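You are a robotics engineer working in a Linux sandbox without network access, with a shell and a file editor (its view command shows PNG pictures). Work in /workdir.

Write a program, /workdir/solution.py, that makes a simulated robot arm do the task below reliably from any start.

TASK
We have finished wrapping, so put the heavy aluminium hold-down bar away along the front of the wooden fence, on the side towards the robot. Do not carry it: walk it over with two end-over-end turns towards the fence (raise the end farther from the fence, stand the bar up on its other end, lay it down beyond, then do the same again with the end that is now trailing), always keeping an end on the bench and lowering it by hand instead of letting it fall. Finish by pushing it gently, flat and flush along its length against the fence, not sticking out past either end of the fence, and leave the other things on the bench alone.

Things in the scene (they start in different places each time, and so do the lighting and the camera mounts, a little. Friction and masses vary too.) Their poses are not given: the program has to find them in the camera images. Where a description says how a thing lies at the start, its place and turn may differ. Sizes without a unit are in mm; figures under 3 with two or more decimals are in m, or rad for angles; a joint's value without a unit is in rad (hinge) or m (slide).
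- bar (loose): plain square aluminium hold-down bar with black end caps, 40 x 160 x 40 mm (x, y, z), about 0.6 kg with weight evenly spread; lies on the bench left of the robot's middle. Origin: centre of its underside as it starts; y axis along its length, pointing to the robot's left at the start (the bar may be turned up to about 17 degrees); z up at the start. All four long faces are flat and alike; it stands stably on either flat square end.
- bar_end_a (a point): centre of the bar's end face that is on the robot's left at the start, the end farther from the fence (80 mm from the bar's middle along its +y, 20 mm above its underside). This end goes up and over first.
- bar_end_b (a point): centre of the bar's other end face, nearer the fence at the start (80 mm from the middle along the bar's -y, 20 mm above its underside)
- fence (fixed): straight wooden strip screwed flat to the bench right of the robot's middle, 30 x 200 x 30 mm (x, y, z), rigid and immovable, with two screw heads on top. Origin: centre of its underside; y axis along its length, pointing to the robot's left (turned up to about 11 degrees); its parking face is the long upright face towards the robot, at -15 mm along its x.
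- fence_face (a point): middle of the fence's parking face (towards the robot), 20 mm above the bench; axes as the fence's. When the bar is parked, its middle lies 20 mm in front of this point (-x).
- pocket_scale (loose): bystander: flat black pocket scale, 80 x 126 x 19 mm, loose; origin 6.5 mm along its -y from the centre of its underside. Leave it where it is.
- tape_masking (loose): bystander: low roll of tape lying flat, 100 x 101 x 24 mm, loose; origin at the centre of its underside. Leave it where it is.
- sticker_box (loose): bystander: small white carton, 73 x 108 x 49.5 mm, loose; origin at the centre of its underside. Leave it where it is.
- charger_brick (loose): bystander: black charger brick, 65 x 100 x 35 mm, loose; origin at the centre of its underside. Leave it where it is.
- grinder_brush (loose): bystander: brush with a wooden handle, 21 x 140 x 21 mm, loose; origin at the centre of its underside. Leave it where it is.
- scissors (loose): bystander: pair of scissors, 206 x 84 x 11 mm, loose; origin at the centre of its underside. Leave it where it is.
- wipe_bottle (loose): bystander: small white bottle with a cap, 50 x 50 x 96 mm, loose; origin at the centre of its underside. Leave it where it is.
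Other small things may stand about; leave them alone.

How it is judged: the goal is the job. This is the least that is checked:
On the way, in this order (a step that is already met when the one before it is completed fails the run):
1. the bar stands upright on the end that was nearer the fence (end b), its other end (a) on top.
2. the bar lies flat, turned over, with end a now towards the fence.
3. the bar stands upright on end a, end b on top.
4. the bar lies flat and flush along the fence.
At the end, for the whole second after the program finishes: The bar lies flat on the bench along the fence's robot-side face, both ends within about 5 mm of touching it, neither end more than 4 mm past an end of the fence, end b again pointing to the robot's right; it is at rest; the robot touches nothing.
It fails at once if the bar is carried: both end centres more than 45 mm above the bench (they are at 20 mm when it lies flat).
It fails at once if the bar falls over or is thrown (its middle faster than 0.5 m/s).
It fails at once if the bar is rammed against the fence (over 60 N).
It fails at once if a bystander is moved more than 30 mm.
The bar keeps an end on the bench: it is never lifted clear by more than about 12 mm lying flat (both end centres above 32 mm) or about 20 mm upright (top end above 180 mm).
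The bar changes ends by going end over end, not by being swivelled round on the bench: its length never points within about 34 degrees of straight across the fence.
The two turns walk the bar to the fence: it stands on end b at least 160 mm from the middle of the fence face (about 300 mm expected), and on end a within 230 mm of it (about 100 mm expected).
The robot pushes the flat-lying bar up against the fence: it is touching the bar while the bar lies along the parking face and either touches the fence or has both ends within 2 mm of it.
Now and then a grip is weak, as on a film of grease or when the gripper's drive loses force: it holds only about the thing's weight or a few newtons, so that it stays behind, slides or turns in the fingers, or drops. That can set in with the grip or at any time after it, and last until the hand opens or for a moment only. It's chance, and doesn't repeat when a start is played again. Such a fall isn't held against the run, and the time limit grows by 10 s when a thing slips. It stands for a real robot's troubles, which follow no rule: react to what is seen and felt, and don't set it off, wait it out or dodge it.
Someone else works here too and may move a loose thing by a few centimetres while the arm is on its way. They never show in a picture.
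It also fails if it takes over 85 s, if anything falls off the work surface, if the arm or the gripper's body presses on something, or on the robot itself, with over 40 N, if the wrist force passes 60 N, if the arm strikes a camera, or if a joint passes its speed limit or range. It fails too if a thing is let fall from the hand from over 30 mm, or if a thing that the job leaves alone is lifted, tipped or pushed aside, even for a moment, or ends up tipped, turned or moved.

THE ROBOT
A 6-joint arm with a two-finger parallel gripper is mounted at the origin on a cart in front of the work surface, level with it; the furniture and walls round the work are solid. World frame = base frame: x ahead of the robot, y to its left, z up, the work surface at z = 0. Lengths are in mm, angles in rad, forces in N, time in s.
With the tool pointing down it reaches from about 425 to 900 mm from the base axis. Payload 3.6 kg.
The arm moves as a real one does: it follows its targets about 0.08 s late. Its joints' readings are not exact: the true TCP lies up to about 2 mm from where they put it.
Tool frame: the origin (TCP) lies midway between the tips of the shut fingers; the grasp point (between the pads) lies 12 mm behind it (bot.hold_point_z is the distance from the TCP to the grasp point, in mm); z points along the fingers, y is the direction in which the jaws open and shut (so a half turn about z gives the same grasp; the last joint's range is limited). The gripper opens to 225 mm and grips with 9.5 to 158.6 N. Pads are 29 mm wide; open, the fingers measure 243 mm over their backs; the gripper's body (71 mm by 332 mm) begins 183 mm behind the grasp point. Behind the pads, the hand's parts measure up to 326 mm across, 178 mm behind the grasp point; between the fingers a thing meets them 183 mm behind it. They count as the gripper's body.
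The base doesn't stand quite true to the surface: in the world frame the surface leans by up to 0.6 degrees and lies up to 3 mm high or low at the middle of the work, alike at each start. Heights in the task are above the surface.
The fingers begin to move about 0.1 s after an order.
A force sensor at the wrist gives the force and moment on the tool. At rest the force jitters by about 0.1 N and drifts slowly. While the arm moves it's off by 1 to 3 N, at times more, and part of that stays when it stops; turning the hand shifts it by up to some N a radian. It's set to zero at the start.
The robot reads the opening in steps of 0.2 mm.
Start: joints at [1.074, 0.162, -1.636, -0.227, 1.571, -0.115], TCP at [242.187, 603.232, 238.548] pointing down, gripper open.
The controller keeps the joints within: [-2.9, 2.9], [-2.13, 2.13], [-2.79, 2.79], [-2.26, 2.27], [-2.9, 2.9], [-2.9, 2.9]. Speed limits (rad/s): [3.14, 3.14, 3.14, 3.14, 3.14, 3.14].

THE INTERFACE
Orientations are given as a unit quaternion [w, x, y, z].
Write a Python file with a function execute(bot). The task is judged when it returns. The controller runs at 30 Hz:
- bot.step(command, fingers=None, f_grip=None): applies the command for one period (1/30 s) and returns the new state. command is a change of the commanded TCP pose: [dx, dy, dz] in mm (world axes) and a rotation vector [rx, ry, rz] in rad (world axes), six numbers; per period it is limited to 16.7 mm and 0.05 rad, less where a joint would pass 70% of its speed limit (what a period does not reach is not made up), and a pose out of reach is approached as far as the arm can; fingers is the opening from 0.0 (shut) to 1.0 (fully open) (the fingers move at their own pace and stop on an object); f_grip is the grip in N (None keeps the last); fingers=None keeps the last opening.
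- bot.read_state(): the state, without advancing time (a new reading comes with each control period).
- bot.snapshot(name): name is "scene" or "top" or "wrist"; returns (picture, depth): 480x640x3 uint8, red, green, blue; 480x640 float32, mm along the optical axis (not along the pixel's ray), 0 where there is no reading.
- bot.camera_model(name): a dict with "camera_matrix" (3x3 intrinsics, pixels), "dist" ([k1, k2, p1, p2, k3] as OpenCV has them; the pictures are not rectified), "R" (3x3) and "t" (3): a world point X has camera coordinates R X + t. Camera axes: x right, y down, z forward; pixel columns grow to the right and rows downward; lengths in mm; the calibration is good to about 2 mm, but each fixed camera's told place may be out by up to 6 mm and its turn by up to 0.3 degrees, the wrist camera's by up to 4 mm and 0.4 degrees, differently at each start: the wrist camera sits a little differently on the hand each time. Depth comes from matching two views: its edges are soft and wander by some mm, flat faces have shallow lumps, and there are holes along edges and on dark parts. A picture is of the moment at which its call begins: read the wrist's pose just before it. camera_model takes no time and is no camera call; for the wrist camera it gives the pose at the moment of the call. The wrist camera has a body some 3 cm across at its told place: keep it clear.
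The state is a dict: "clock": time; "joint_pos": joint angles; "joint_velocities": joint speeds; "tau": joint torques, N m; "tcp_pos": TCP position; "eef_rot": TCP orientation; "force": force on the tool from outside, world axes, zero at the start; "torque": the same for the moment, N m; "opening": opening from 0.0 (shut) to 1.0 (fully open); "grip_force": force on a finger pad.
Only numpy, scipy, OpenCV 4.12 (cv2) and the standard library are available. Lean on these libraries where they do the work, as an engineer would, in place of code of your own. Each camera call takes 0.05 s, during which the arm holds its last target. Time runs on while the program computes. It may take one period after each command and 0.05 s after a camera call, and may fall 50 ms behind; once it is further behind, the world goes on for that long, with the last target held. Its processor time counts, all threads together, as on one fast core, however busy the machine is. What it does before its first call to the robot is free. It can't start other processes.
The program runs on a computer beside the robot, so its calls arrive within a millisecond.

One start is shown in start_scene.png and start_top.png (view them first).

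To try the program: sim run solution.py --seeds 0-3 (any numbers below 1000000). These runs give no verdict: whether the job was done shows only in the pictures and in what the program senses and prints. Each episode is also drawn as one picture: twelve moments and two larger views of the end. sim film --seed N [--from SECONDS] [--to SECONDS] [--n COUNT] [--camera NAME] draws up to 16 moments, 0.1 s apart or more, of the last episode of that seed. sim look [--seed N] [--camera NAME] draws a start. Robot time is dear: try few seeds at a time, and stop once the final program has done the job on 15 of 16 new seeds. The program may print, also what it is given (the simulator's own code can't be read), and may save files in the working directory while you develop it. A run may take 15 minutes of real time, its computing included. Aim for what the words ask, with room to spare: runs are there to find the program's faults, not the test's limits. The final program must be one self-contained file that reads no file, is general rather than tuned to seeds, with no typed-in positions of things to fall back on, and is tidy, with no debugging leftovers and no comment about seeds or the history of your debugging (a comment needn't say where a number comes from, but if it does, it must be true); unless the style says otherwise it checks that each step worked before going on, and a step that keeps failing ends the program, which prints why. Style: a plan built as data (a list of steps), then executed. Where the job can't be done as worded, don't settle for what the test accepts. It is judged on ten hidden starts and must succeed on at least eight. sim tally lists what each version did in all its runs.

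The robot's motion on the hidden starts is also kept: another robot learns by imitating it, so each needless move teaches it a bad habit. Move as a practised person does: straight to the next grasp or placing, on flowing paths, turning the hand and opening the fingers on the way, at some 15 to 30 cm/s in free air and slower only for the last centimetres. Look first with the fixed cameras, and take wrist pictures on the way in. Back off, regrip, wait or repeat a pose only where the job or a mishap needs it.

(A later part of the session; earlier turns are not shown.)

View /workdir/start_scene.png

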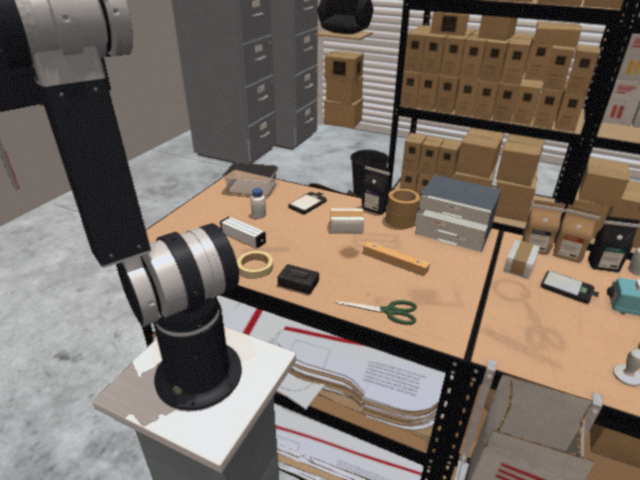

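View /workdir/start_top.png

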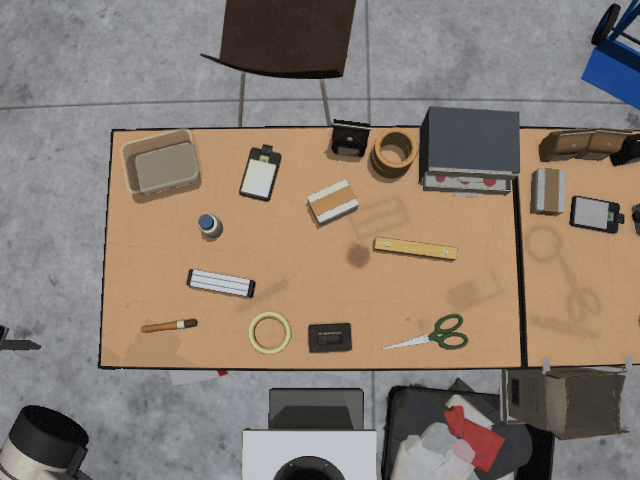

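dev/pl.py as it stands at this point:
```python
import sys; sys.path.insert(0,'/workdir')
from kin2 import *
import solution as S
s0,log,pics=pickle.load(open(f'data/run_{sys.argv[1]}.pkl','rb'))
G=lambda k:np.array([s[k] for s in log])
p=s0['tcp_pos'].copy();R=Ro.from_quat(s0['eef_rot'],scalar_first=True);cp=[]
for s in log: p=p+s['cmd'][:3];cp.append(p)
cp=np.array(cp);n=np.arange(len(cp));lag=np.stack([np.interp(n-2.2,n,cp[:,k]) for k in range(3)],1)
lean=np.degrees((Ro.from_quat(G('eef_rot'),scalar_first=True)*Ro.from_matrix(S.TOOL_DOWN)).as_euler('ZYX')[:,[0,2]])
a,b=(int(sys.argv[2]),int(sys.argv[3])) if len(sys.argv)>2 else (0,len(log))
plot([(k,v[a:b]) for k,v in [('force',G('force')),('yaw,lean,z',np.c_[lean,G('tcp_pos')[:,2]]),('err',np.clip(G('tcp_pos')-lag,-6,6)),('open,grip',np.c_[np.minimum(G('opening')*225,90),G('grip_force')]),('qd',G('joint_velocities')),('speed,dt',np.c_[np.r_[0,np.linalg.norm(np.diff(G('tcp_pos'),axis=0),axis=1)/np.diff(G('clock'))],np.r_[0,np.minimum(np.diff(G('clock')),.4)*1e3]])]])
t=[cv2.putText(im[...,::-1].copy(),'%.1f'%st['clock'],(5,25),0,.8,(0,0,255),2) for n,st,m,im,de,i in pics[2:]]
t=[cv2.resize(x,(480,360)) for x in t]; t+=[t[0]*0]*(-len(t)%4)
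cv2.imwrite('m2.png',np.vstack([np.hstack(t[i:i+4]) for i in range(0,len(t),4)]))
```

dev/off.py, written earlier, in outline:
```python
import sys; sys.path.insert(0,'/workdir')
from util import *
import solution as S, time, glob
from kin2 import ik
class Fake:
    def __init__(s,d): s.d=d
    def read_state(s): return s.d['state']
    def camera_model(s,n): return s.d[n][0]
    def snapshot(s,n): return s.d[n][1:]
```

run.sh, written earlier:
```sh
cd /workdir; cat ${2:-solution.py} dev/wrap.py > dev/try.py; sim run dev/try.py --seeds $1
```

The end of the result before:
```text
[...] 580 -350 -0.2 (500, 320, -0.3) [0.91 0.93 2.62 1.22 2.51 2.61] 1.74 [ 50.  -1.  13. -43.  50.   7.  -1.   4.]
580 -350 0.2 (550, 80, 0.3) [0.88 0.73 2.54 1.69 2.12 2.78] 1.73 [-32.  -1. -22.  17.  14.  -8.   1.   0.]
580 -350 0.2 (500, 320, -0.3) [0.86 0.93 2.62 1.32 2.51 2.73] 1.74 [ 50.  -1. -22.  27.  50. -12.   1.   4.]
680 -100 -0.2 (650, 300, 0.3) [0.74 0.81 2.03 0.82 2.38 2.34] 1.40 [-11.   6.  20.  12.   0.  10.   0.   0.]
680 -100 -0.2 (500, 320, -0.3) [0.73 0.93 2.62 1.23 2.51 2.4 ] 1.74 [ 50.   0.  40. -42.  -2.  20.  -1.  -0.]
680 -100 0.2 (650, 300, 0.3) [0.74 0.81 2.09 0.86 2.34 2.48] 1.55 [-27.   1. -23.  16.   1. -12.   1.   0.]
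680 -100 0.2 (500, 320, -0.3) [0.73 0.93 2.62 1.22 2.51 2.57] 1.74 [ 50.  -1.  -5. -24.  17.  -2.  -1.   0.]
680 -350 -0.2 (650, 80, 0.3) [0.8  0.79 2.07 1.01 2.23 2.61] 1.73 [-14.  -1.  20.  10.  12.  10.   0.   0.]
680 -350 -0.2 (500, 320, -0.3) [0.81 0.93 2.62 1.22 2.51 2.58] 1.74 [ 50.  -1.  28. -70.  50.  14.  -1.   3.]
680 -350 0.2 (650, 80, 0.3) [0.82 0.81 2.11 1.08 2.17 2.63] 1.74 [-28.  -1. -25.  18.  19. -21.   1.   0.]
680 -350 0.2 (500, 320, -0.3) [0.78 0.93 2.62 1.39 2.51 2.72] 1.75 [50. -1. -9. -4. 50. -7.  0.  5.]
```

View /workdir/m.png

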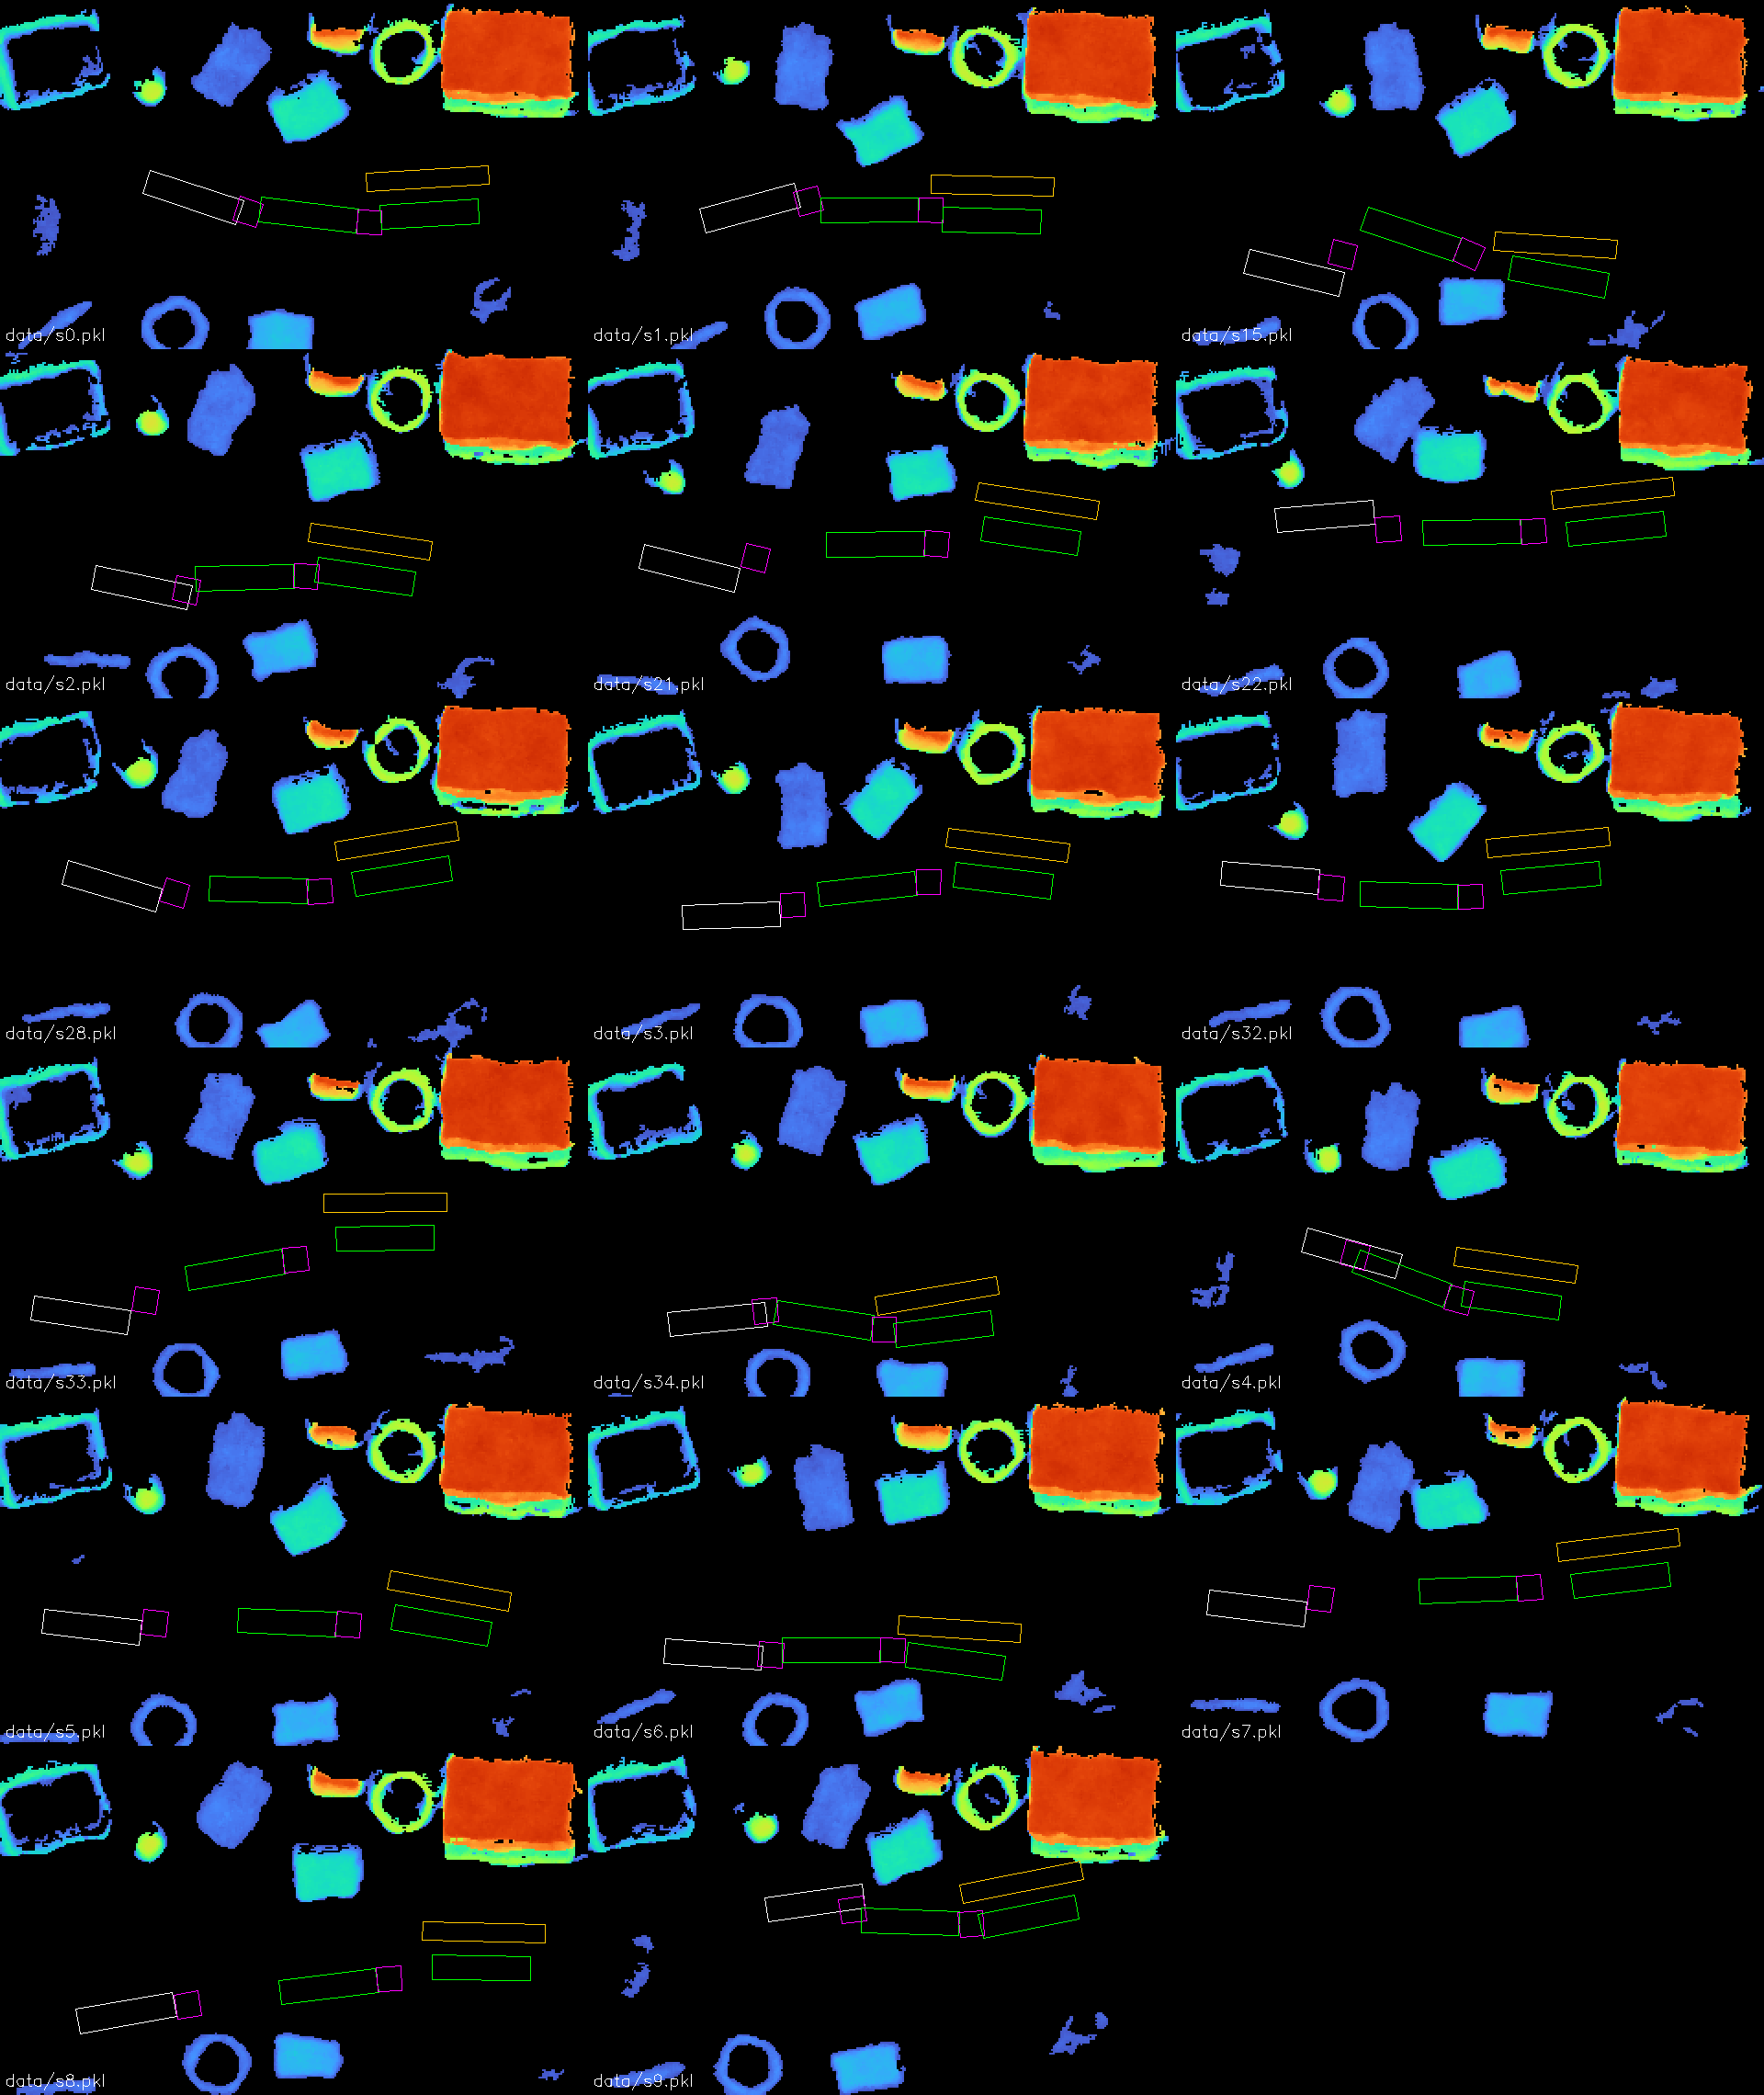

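```bash
cd /workdir; cat >> dev/wrap.py <<'E'
def _trace(name):
    f=getattr(Job,name)
    def g(j,*a,**k):
        b0=j.bar.copy(); r=f(j,*a,**k); t=j.arm.state['clock']
        if name=='see_held':
            st=stance_of(j.bar); gr=to_local(j.bar,j.arm.pose()[:3])
            print('%.1f held pitch %.1f foot %.1f dist %.0f grasp %.0f,%.0f dev %s fz %.1f'%(t,np.degrees(st[4]),st[2],np.linalg.norm(to_local(j.fence,st[:3])[:2]+[15,0]),gr[1],gr[2],(j.bar-b0)[:3].round(),j.arm.force[2]), j.fence[[0,1,3]] if k.get('and_fence') else '')
        elif name=='see_resting': print('%.1f rest moved %s'%(t,(j.bar-b0)[[0,1,3]]), to_local(j.fence,from_local(j.bar,[[20,-80,0],[20,80,0]]))[:,:2].ravel()+[15,0,15,0] if t>15 else '')
        else: print('%.1f'%t,name,r,j.bar[[0,1,3,4]],j.fence[[0,1,3]],j.clutter.camera_error)
        return r
    setattr(Job,name,g)
for _n in ('see_held','see_resting','update_clutter','recover'): _trace(_n)
E
sh dev/run.sh 4,7,9,15
```

```text
seed 4: ran (26.37 s, 0.39 s of it while the program computed)
  peaks (forces smoothed over 0.04 s; joint_speed as a share of its limit): {'wrist_N': 32.35, 'joint_speed': 0.55}
  printed:
    2.1 rest moved [ 0.92 -1.01  0.02] 
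    2.4 rest moved [ 0.24 -0.18 -0.01] 
    3.2 update_clutter None [565.14 161.72  -0.25   0.  ] [ 546.83 -105.8    -0.13] [-2.74  1.41  0.  ]
    3.5 held pitch 0.2 foot 0.6 dist 169 grasp 58,8 dev [ 0. -0.  1.] fz 1.5 
    6.1 held pitch 77.1 foot -1.0 dist 233 grasp 54,8 dev [-2. -9.  2.] fz 19.7 
    7.2 held pitch 89.7 foot -0.7 dist 233 grasp 51,8 dev [ 1. -0.  1.] fz 19.7 
    9.8 held pitch 89.8 foot -0.7 dist 234 grasp 60,-9 dev [-0. -2. -1.] fz -4.6 [ 546.88 -109.36   -0.13]
    12.1 held pitch 179.8 foot -0.0 dist 260 grasp 58,-11 dev [ 4. -2.  2.] fz 22.7 
    13.1 rest moved [-2.94  0.19 -0.02] 
    14.3 held pitch 0.4 foot -0.1 dist 110 grasp 55,4 dev [-4.  2.  0.] fz 2.9 
    16.9 held pitch 86.9 foot -1.3 dist 106 grasp 53,5 dev [ 4. -2.  1.] fz 19.0 
    19.3 held pitch 89.8 foot -0.4 dist 109 grasp 57,-8 dev [-5. -1. -0.] fz -1.4 [ 548.46 -110.7    -0.13]
    21.5 held pitch 179.8 foot -0.1 dist 106 grasp 59,-7 dev [ 1. -1.  1.] fz 21.9 [ 550.14 -109.34   -0.13]
    25.0 rest moved [ 0.03 -2.93 -0.  ] [  0.18 -86.24   0.65  73.76]
    The bar is parked along the fence.
    log 13186 t=25.0
seed 7: ran (25.28 s, 0.52 s of it while the program computed)
  peaks (forces smoothed over 0.04 s; joint_speed as a share of its limit): {'wrist_N': 25.87, 'joint_speed': 0.55}
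  printed:
    1.9 rest moved [-2.1  -3.88 -0.03] 
    2.2 rest moved [-1.72 -0.25 -0.01] 
    3.0 update_clutter None [551.88 313.62  -0.18   0.  ] [ 657.08 -278.38    0.13] [2.27 4.5  0.  ]
    3.3 held pitch 0.3 foot -0.0 dist 508 grasp 57,7 dev [0. 0. 0.] fz -1.7 
    6.0 held pitch 86.2 foot 0.6 dist 484 grasp 57,7 dev [ 2. -4.  3.] fz 14.2 
    8.4 held pitch 89.4 foot 0.6 dist 487 grasp 54,-5 dev [-1.  2.  1.] fz 4.3 [ 655.78 -279.72    0.13]
    11.1 held pitch 179.8 foot 0.2 dist 352 grasp 56,2 dev [1. 0. 2.] fz 27.3 
    12.1 rest moved [-1.47  0.49  0.  ] 
    13.4 held pitch 0.4 foot -0.1 dist 160 grasp 58,2 dev [-2.  0.  0.] fz -0.0 
    16.0 held pitch 86.0 foot 0.4 dist 143 grasp 55,3 dev [ 2. -3.  3.] fz 25.7 
    18.4 held pitch 90.3 foot 0.7 dist 142 grasp 57,-8 dev [-0. -1.  1.] fz 2.3 [ 657.15 -279.19    0.13]
    20.5 held pitch 179.8 foot 0.2 dist 107 grasp 55,-7 dev [ 2. -0.  1.] fz 24.8 [ 656.96 -278.29    0.13]
    23.8 rest moved [ 0.59 -0.87 -0.01] [ -0.07 -81.88   1.01  78.11]
    The bar is parked along the fence.
    log 37415 t=23.8
seed 9: ran (26.63 s, 0.38 s of it while the program computed)
  peaks (forces smoothed over 0.04 s; joint_speed as a share of its limit): {'wrist_N': 25.66, 'joint_speed': 0.55}; upsets: ['bar was moved 22 mm at 2.6 s']
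  printed:
    2.5 rest moved [-3.65 -2.29  0.09] 
    2.9 rest moved [-21.95 -11.47  -0.08] 
    3.7 update_clutter None [618.02  64.34   0.17   0.  ] [ 669.99 -258.2     0.17] [ 6.78 -0.58  0.  ]
    4.0 held pitch 0.5 foot -0.3 dist 227 grasp 58,7 dev [ 0. -0.  0.] fz 2.5 
    6.7 held pitch 78.1 foot -0.6 dist 246 grasp 51,8 dev [ 1. -8.  3.] fz 22.6 
    7.7 held pitch 89.8 foot -0.3 dist 245 grasp 49,8 dev [-0. -0.  1.] fz 20.4 
    10.3 held pitch 90.3 foot -0.2 dist 247 grasp 59,-5 dev [-0.  2. -0.] fz -0.0 [ 669.99 -258.2     0.17]
    12.4 held pitch 179.9 foot 0.1 dist 272 grasp 60,-4 dev [2. 1. 1.] fz 21.8 
    13.4 rest moved [-1.58 -1.04  0.01] 
    14.7 held pitch 0.3 foot -0.3 dist 102 grasp 56,8 dev [-0.  1.  0.] fz 1.8 
    17.3 held pitch 85.9 foot -0.2 dist 101 grasp 54,9 dev [ 3. -3.  2.] fz 22.5 
    19.7 held pitch 90.4 foot -0.2 dist 104 grasp 61,-5 dev [ 2.  2. -0.] fz 3.7 [ 668.54 -261.48    0.16]
    21.8 held pitch 179.7 foot -0.0 dist 112 grasp 57,-1 dev [-3.  2.  1.] fz 22.8 [ 669.15 -261.1     0.16]
    25.2 rest moved [ 0.41 -2.18  0.  ] [  0.36 -80.24  -0.26  79.76]
    The bar is parked along the fence.
    log 12178 t=25.3
seed 15: ran (27.67 s, 0.48 s of it while the program computed)
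  peaks (forces smoothed over 0.04 s; joint_speed as a share of its limit): {'wrist_N': 29.53, 'joint_speed': 0.54}
  printed:
    1.7 rest moved [ 1.4  -2.27 -0.03] 
    2.0 rest moved [-0.72  1.13 -0.01] 
    2.7 update_clutter None [455.94 254.    -0.29   0.  ] [ 499.83 -170.59   -0.07] [-0.89  1.59  0.  ]
    3.1 held pitch 0.4 foot 0.1 dist 334 grasp 57,5 dev [0. 1. 1.] fz -2.5 
    5.7 held pitch 84.5 foot 0.5 dist 334 grasp 55,5 dev [ 1. -5.  3.] fz 29.2 
    6.5 held pitch 89.8 foot 0.5 dist 334 grasp 55,5 dev [ 0. -1.  2.] fz 27.2 
    9.0 held pitch 89.5 foot 1.0 dist 339 grasp 54,-2 dev [-0.  4.  1.] fz 3.0 [ 497.49 -172.66   -0.08]
    11.2 held pitch 179.7 foot 0.1 dist 340 grasp 56,3 dev [ 3. -2.  2.] fz 30.3 
    13.4 held pitch 0.3 foot 0.2 dist 143 grasp 57,4 dev [-3.  1.  1.] fz -1.0 
    15.6 held pitch 75.2 foot 0.7 dist 130 grasp 54,4 dev [ 6. -6.  2.] fz 6.0 
    16.3 held pitch 83.2 foot 0.3 dist 129 grasp 50,5 dev [3. 3. 2.] fz 28.8 
    16.7 held pitch 82.9 foot 0.1 dist 129 grasp 48,6 dev [0. 1. 1.] fz 24.9 
    stand the bar on end a: the bar keeps turning in the fingers
    18.3 recover 3 [486.83 -35.57  -0.43   1.57] [ 497.49 -172.66   -0.08] [-0.89  1.59  0.  ]
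    19.4 rest moved [-3.94 -1.56 -0.  ] [  8.88 127.13   8.88 127.13]
    19.6 rest moved [-0.31 -0.34 -0.  ] [  8.6  126.76   8.6  126.76]
    20.7 held pitch 89.8 foot 1.1 dist 134 grasp 56,-7 dev [0. 0. 1.] fz 0.5 [ 499.12 -172.63   -0.07]
    23.0 held pitch 179.8 foot 0.2 dist 101 grasp 60,-4 dev [0. 3. 2.] fz 27.9 [ 501.95 -173.47   -0.07]
    26.3 rest moved [-1.01 -0.25  0.03] [  1.09 -81.88  -3.09  78.07]
    The bar is parked along the fence.
    log 11484 t=26.3
seed 4 drawn, picture: /workdir/pics/film_23_4.png
seed 7 drawn, picture: /workdir/pics/film_23_7.png
seed 9 drawn, picture: /workdir/pics/film_23_9.png
seed 15 drawn, picture: /workdir/pics/film_23_15.png
4 run
```

```bash
cd /workdir; python3 dev/pl.py 37415
```

View /workdir/m.png

View /workdir/pics/film_23_15.png

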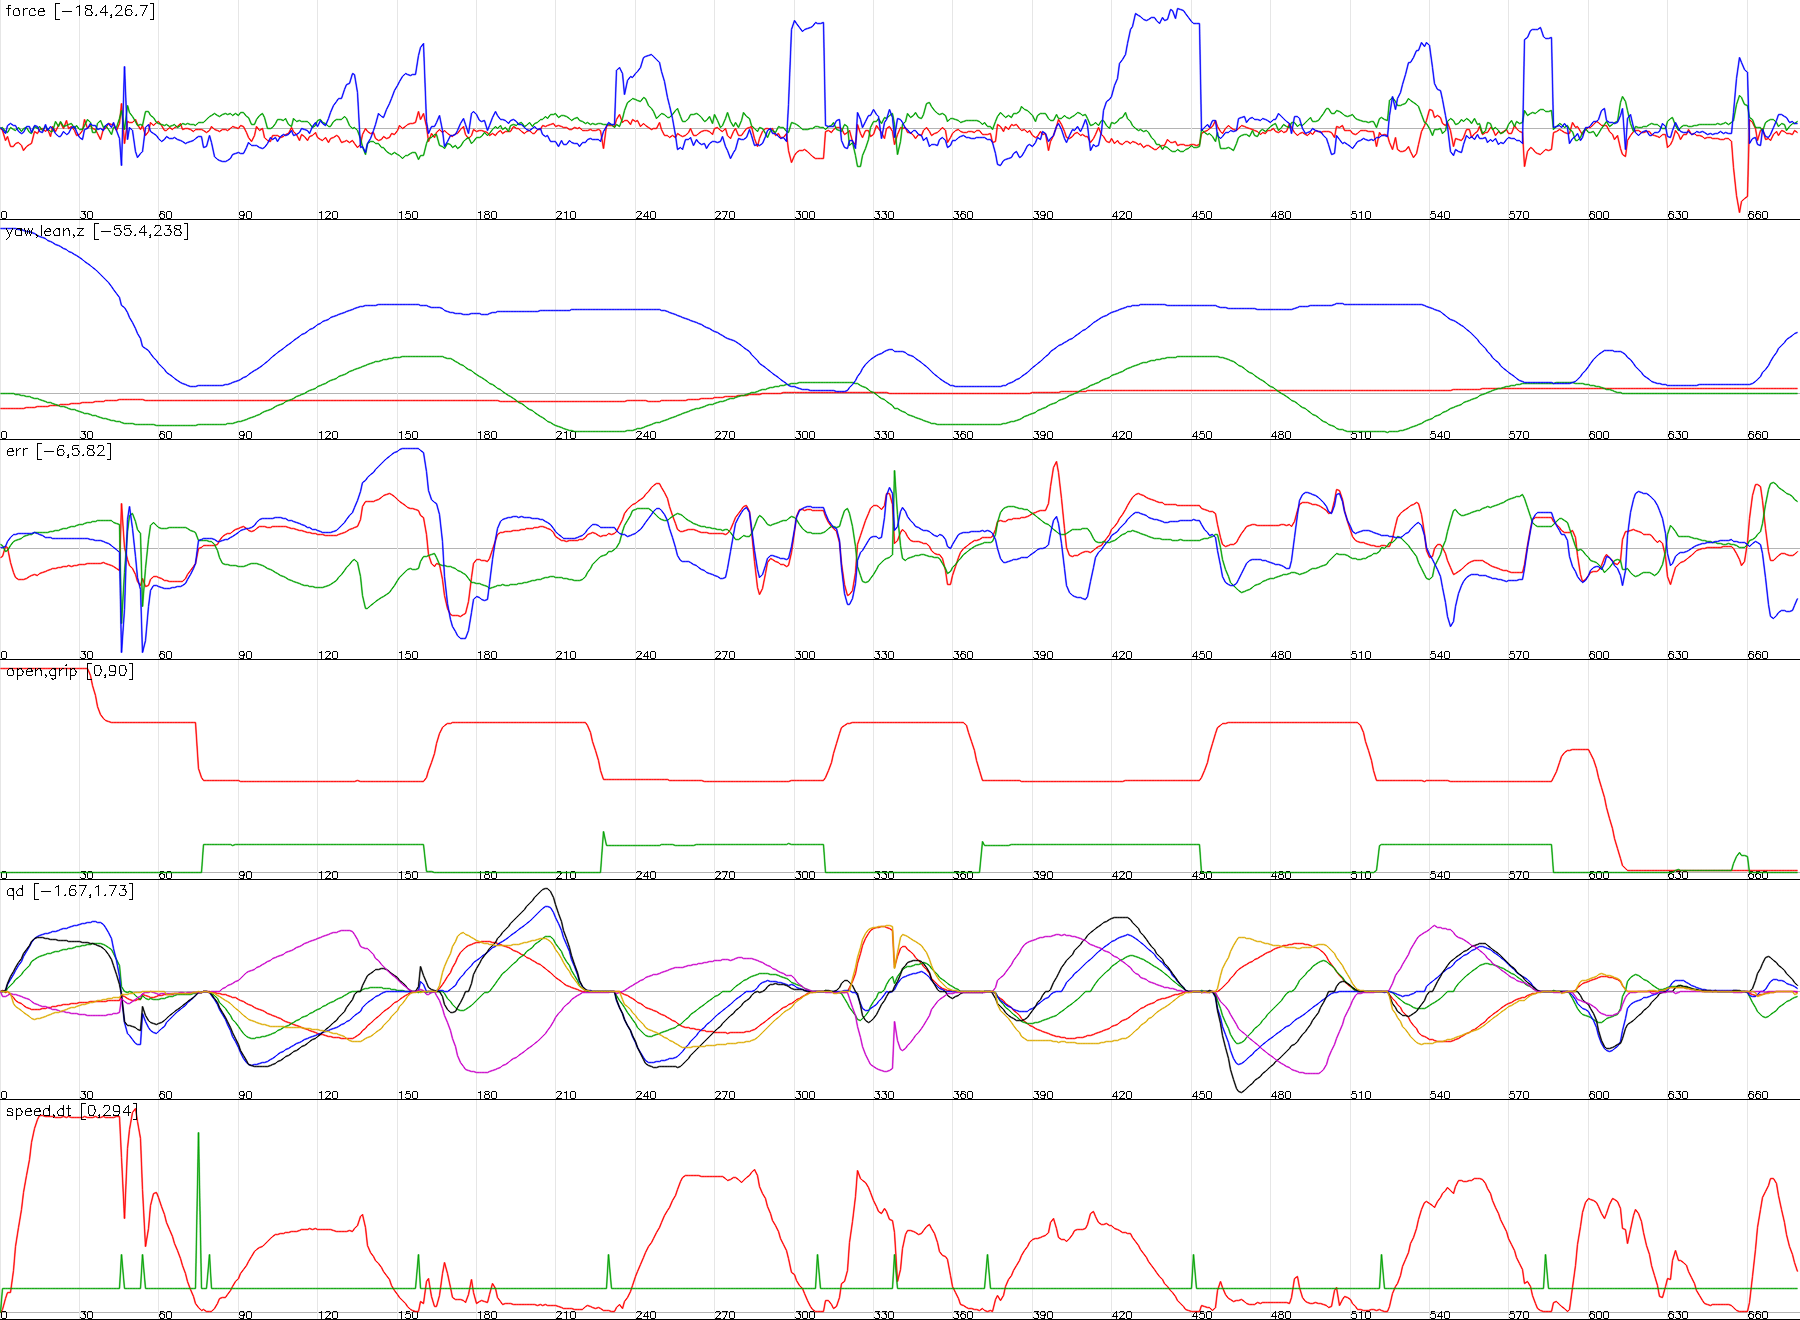

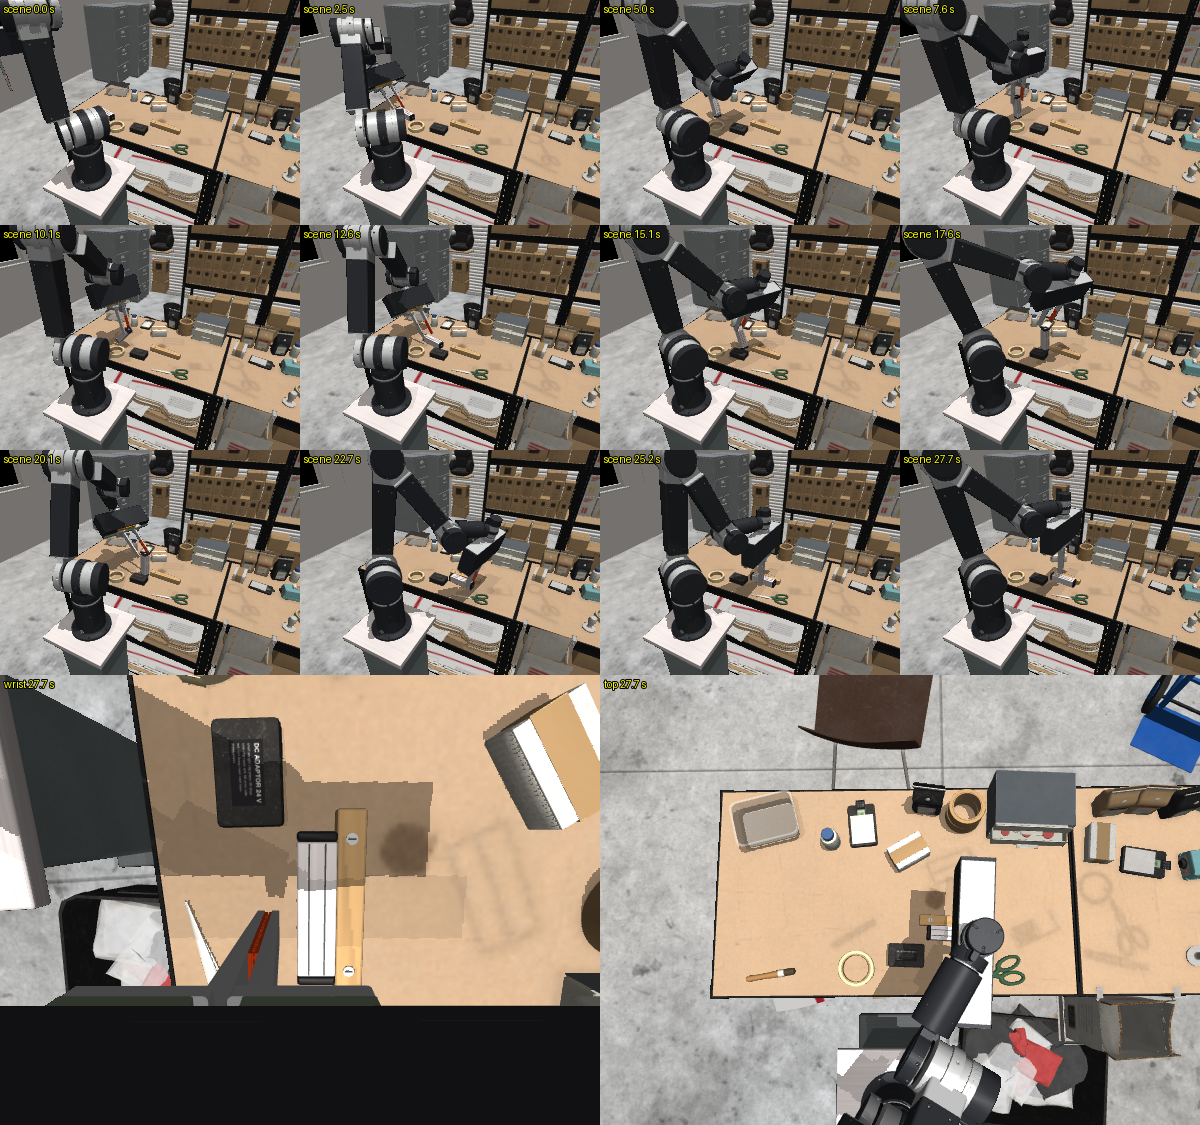

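```bash
cd /workdir; cat > dev/bz.py <<'E'
from off import *
for k in sys.argv[1:]:
  s0,log,pics=pickle.load(open(f'data/run_{k}.pkl','rb')); d={'state':s0}; j=S.Job(Fake(d)); print(k)
  for i,(n,st,m,im,de,ix) in enumerate(pics):
    d['state']=st; d[n]=(m,im,de)
    if i==0: j.cameras.calibrate_wrist(); print(j.cameras.wrist_error); continue
    P,v,e=j.cameras.capture(n); h=j.arm.pose(); Q=P[v&S.on_map(P)]
    if n=='wrist': Q=Q[np.linalg.norm(Q[:,:2]-h[:2],axis=1)<280]
    p=S.fit_plane(Q); print(n,'%.1f'%st['clock'],h,'slope',p[:2]*1000,'z %.1f'%(h[:2]@p[:2]+p[2]),'rel nominal %.1f'%(h[:2]@p[:2]+p[2]-(.004*(h[0]-600)-.008*h[1])))
E
python3 dev/bz.py 37415 11484 13186
```

```text
37415
[-0.3  -1.56  0.  ]
top 0.1 [242.06 602.97 249.55  -0.38  -0.  ] slope [ 6.29 -7.04] z -5.4 rel nominal 0.9
wrist 1.9 [537.61 453.32 147.5   -0.16  -0.71] slope [ -0.08 -12.83] z -9.2 rel nominal -5.3
wrist 2.2 [560.92 413.9   87.61  -0.16  -0.78] slope [  0.19 -12.88] z -8.8 rel nominal -5.3
top 3.0 [560.92 370.97  17.98  -0.18  -0.79] slope [ 6.44 -6.71] z -1.5 rel nominal 1.6
wrist 3.3 [561.93 370.35  19.16  -0.18  -0.79] slope [ -0.   -11.72] z -8.3 rel nominal -5.2
wrist 6.0 [570.25 202.05 134.34  -0.18   0.93] slope [  7.46 -11.04] z -4.8 rel nominal -3.0
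wrist 8.4 [569.65 207.24 127.59  -0.19  -0.96] slope [ -0.55 -11.19] z -6.8 rel nominal -5.0
wrist 11.1 [586.23 -90.57  15.82   0.02   0.28] slope [  7.29 -10.61] z -2.9 rel nominal -3.6
wrist 12.1 [585.03 -29.65  74.15   0.01  -0.29] slope [  3.8  -10.42] z -3.8 rel nominal -4.0
wrist 13.4 [580.82  24.9   18.02   0.01  -0.79] slope [  1.24 -10.97] z -4.9 rel nominal -4.6
wrist 16.0 [ 585.68 -142.25  134.07    0.08    0.92] slope [  8.7 -11.6] z -2.7 rel nominal -3.7
wrist 18.4 [ 585.12 -142.17  134.07    0.08   -0.97] slope [  0.78 -10.31] z -3.5 rel nominal -4.6
wrist 20.5 [ 608.51 -341.01   26.34    0.13    0.26] slope [  8.32 -11.27] z -1.0 rel nominal -3.7
wrist 23.8 [ 577.66 -286.11   99.09    0.13   -0.01] slope [  7.35 -11.68] z -1.3 rel nominal -3.5
top 23.8 [ 577.82 -286.58  100.96    0.13   -0.01] slope [ 7.21 -7.25] z 3.1 rel nominal 0.9
11484
[ 0.16 -4.54  0.  ]
top 0.1 [242.06 602.97 249.53  -0.38  -0.  ] slope [-0.36 -6.31] z -1.9 rel nominal 4.4
wrist 1.7 [460.77 394.17 149.72  -0.27  -0.71] slope [ -1.82 -12.63] z -7.5 rel nominal -3.8
wrist 2.0 [477.13 351.18  93.71  -0.27  -0.78] slope [ -1.37 -13.11] z -7.1 rel nominal -3.8
top 2.7 [471.83 309.2   19.8   -0.29  -0.79] slope [-1.26 -5.53] z 0.5 rel nominal 3.5
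wrist 3.1 [472.15 308.88  19.81  -0.29  -0.79] slope [ -1.85 -12.92] z -6.6 rel nominal -3.7
wrist 5.7 [485.29 172.78 133.59  -0.29   0.93] slope [  0.31 -12.7 ] z -3.8 rel nominal -2.0
wrist 6.5 [481.89 159.96 131.41  -0.29   1.03] slope [  0.03 -13.57] z -3.7 rel nominal -2.0
wrist 9.0 [483.76 171.3  128.9   -0.31  -0.97] slope [ -1.1  -13.19] z -5.7 rel nominal -3.9
wrist 11.2 [499.5   13.36  15.6   -0.26   0.28] slope [ -0.43 -12.04] z -2.3 rel nominal -1.8
wrist 13.4 [526.32 122.43  19.71  -0.28  -0.79] slope [ -1.02 -13.12] z -4.8 rel nominal -3.5
wrist 15.6 [499.76 -12.66 134.03  -0.41   0.74] slope [  0.11 -11.93] z -2.1 rel nominal -1.8
wrist 16.3 [493.37 -31.85 130.54  -0.42   0.92] slope [ -1.07 -13.23] z -2.1 rel nominal -2.0
wrist 16.7 [493.03 -32.55 128.09  -0.42   0.93] slope [  0.15 -13.73] z -2.2 rel nominal -2.0
wrist 18.3 [480.33 -55.38 218.38  -0.43  -0.  ] slope [ -1.52 -11.08] z -1.9 rel nominal -1.9
wrist 19.4 [512.76  19.24 253.2   -0.43  -0.79] slope [ -1.11 -11.55] z -4.0 rel nominal -3.5
wrist 19.6 [504.21   7.39 205.04  -0.43  -0.95] slope [ -2.11 -11.29] z -4.1 rel nominal -3.6
wrist 20.7 [486.02 -30.21 133.24  -0.43  -0.97] slope [ -2.03 -12.07] z -3.8 rel nominal -3.6
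wrist 23.0 [ 437.09 -230.84   24.32   -0.18    0.27] slope [  0.5  -13.31] z -0.4 rel nominal -1.6
wrist 26.3 [ 421.88 -167.72  100.62   -0.07   -0.01] slope [  0.97 -13.09] z -0.9 rel nominal -1.6
top 26.3 [ 422.06 -167.83  102.2    -0.07   -0.01] slope [ 1.6  -6.58] z 2.7 rel nominal 2.1
13186
[ 1.4 -0.4  0. ]
top 0.1 [242.06 602.96 249.51  -0.38  -0.  ] slope [ 1.49 -8.11] z -6.4 rel nominal -0.2
wrist 2.1 [562.5  304.43 143.21  -0.28  -0.72] slope [ 1.96 -4.35] z -7.8 rel nominal -5.2
wrist 2.4 [584.46 261.21  93.55  -0.26  -0.78] slope [ 1.35 -4.01] z -7.8 rel nominal -5.6
top 3.2 [579.78 218.16  21.14  -0.25  -0.79] slope [ 0.73 -7.6 ] z -2.6 rel nominal -0.8
wrist 3.5 [579.77 217.53  20.38  -0.25  -0.79] slope [-2.13 -4.52] z -8.2 rel nominal -6.4
wrist 6.1 [562.77 151.16 131.51  -0.26   0.94] slope [ 6.42 -7.68] z -4.3 rel nominal -2.9
wrist 7.2 [555.84 121.15 126.77  -0.26   1.15] slope [ 8.02 -8.39] z -4.0 rel nominal -2.9
wrist 9.8 [559.62 134.69 132.88  -0.26  -0.97] slope [-2.17 -8.62] z -6.6 rel nominal -5.3
wrist 12.1 [488.12  10.05  25.88  -0.46   0.27] slope [ 3.28 -9.01] z -5.1 rel nominal -4.6
wrist 13.1 [515.13  73.9   73.87  -0.47  -0.38] slope [-1.07 -8.07] z -6.3 rel nominal -5.3
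wrist 14.3 [532.93 112.67  17.19  -0.49  -0.79] slope [-2.4  -7.49] z -7.3 rel nominal -6.1
wrist 16.9 [488.29  -7.44 130.33  -0.31   0.93] slope [  5.55 -12.13] z -2.8 rel nominal -2.4
wrist 19.3 [485.6   -2.86 131.73  -0.32  -0.96] slope [-2.45 -7.45] z -5.2 rel nominal -4.8
wrist 21.5 [ 485.12 -162.92   23.51   -0.12    0.27] slope [ 4.44 -9.22] z -3.9 rel nominal -4.7
wrist 25.0 [471.02 -99.15  94.4   -0.14  -0.  ] slope [ 2.56 -8.43] z -4.1 rel nominal -4.4
top 25.0 [471.16 -99.28  95.97  -0.14  -0.  ] slope [ 2.01 -8.12] z -0.6 rel nominal -0.9
```

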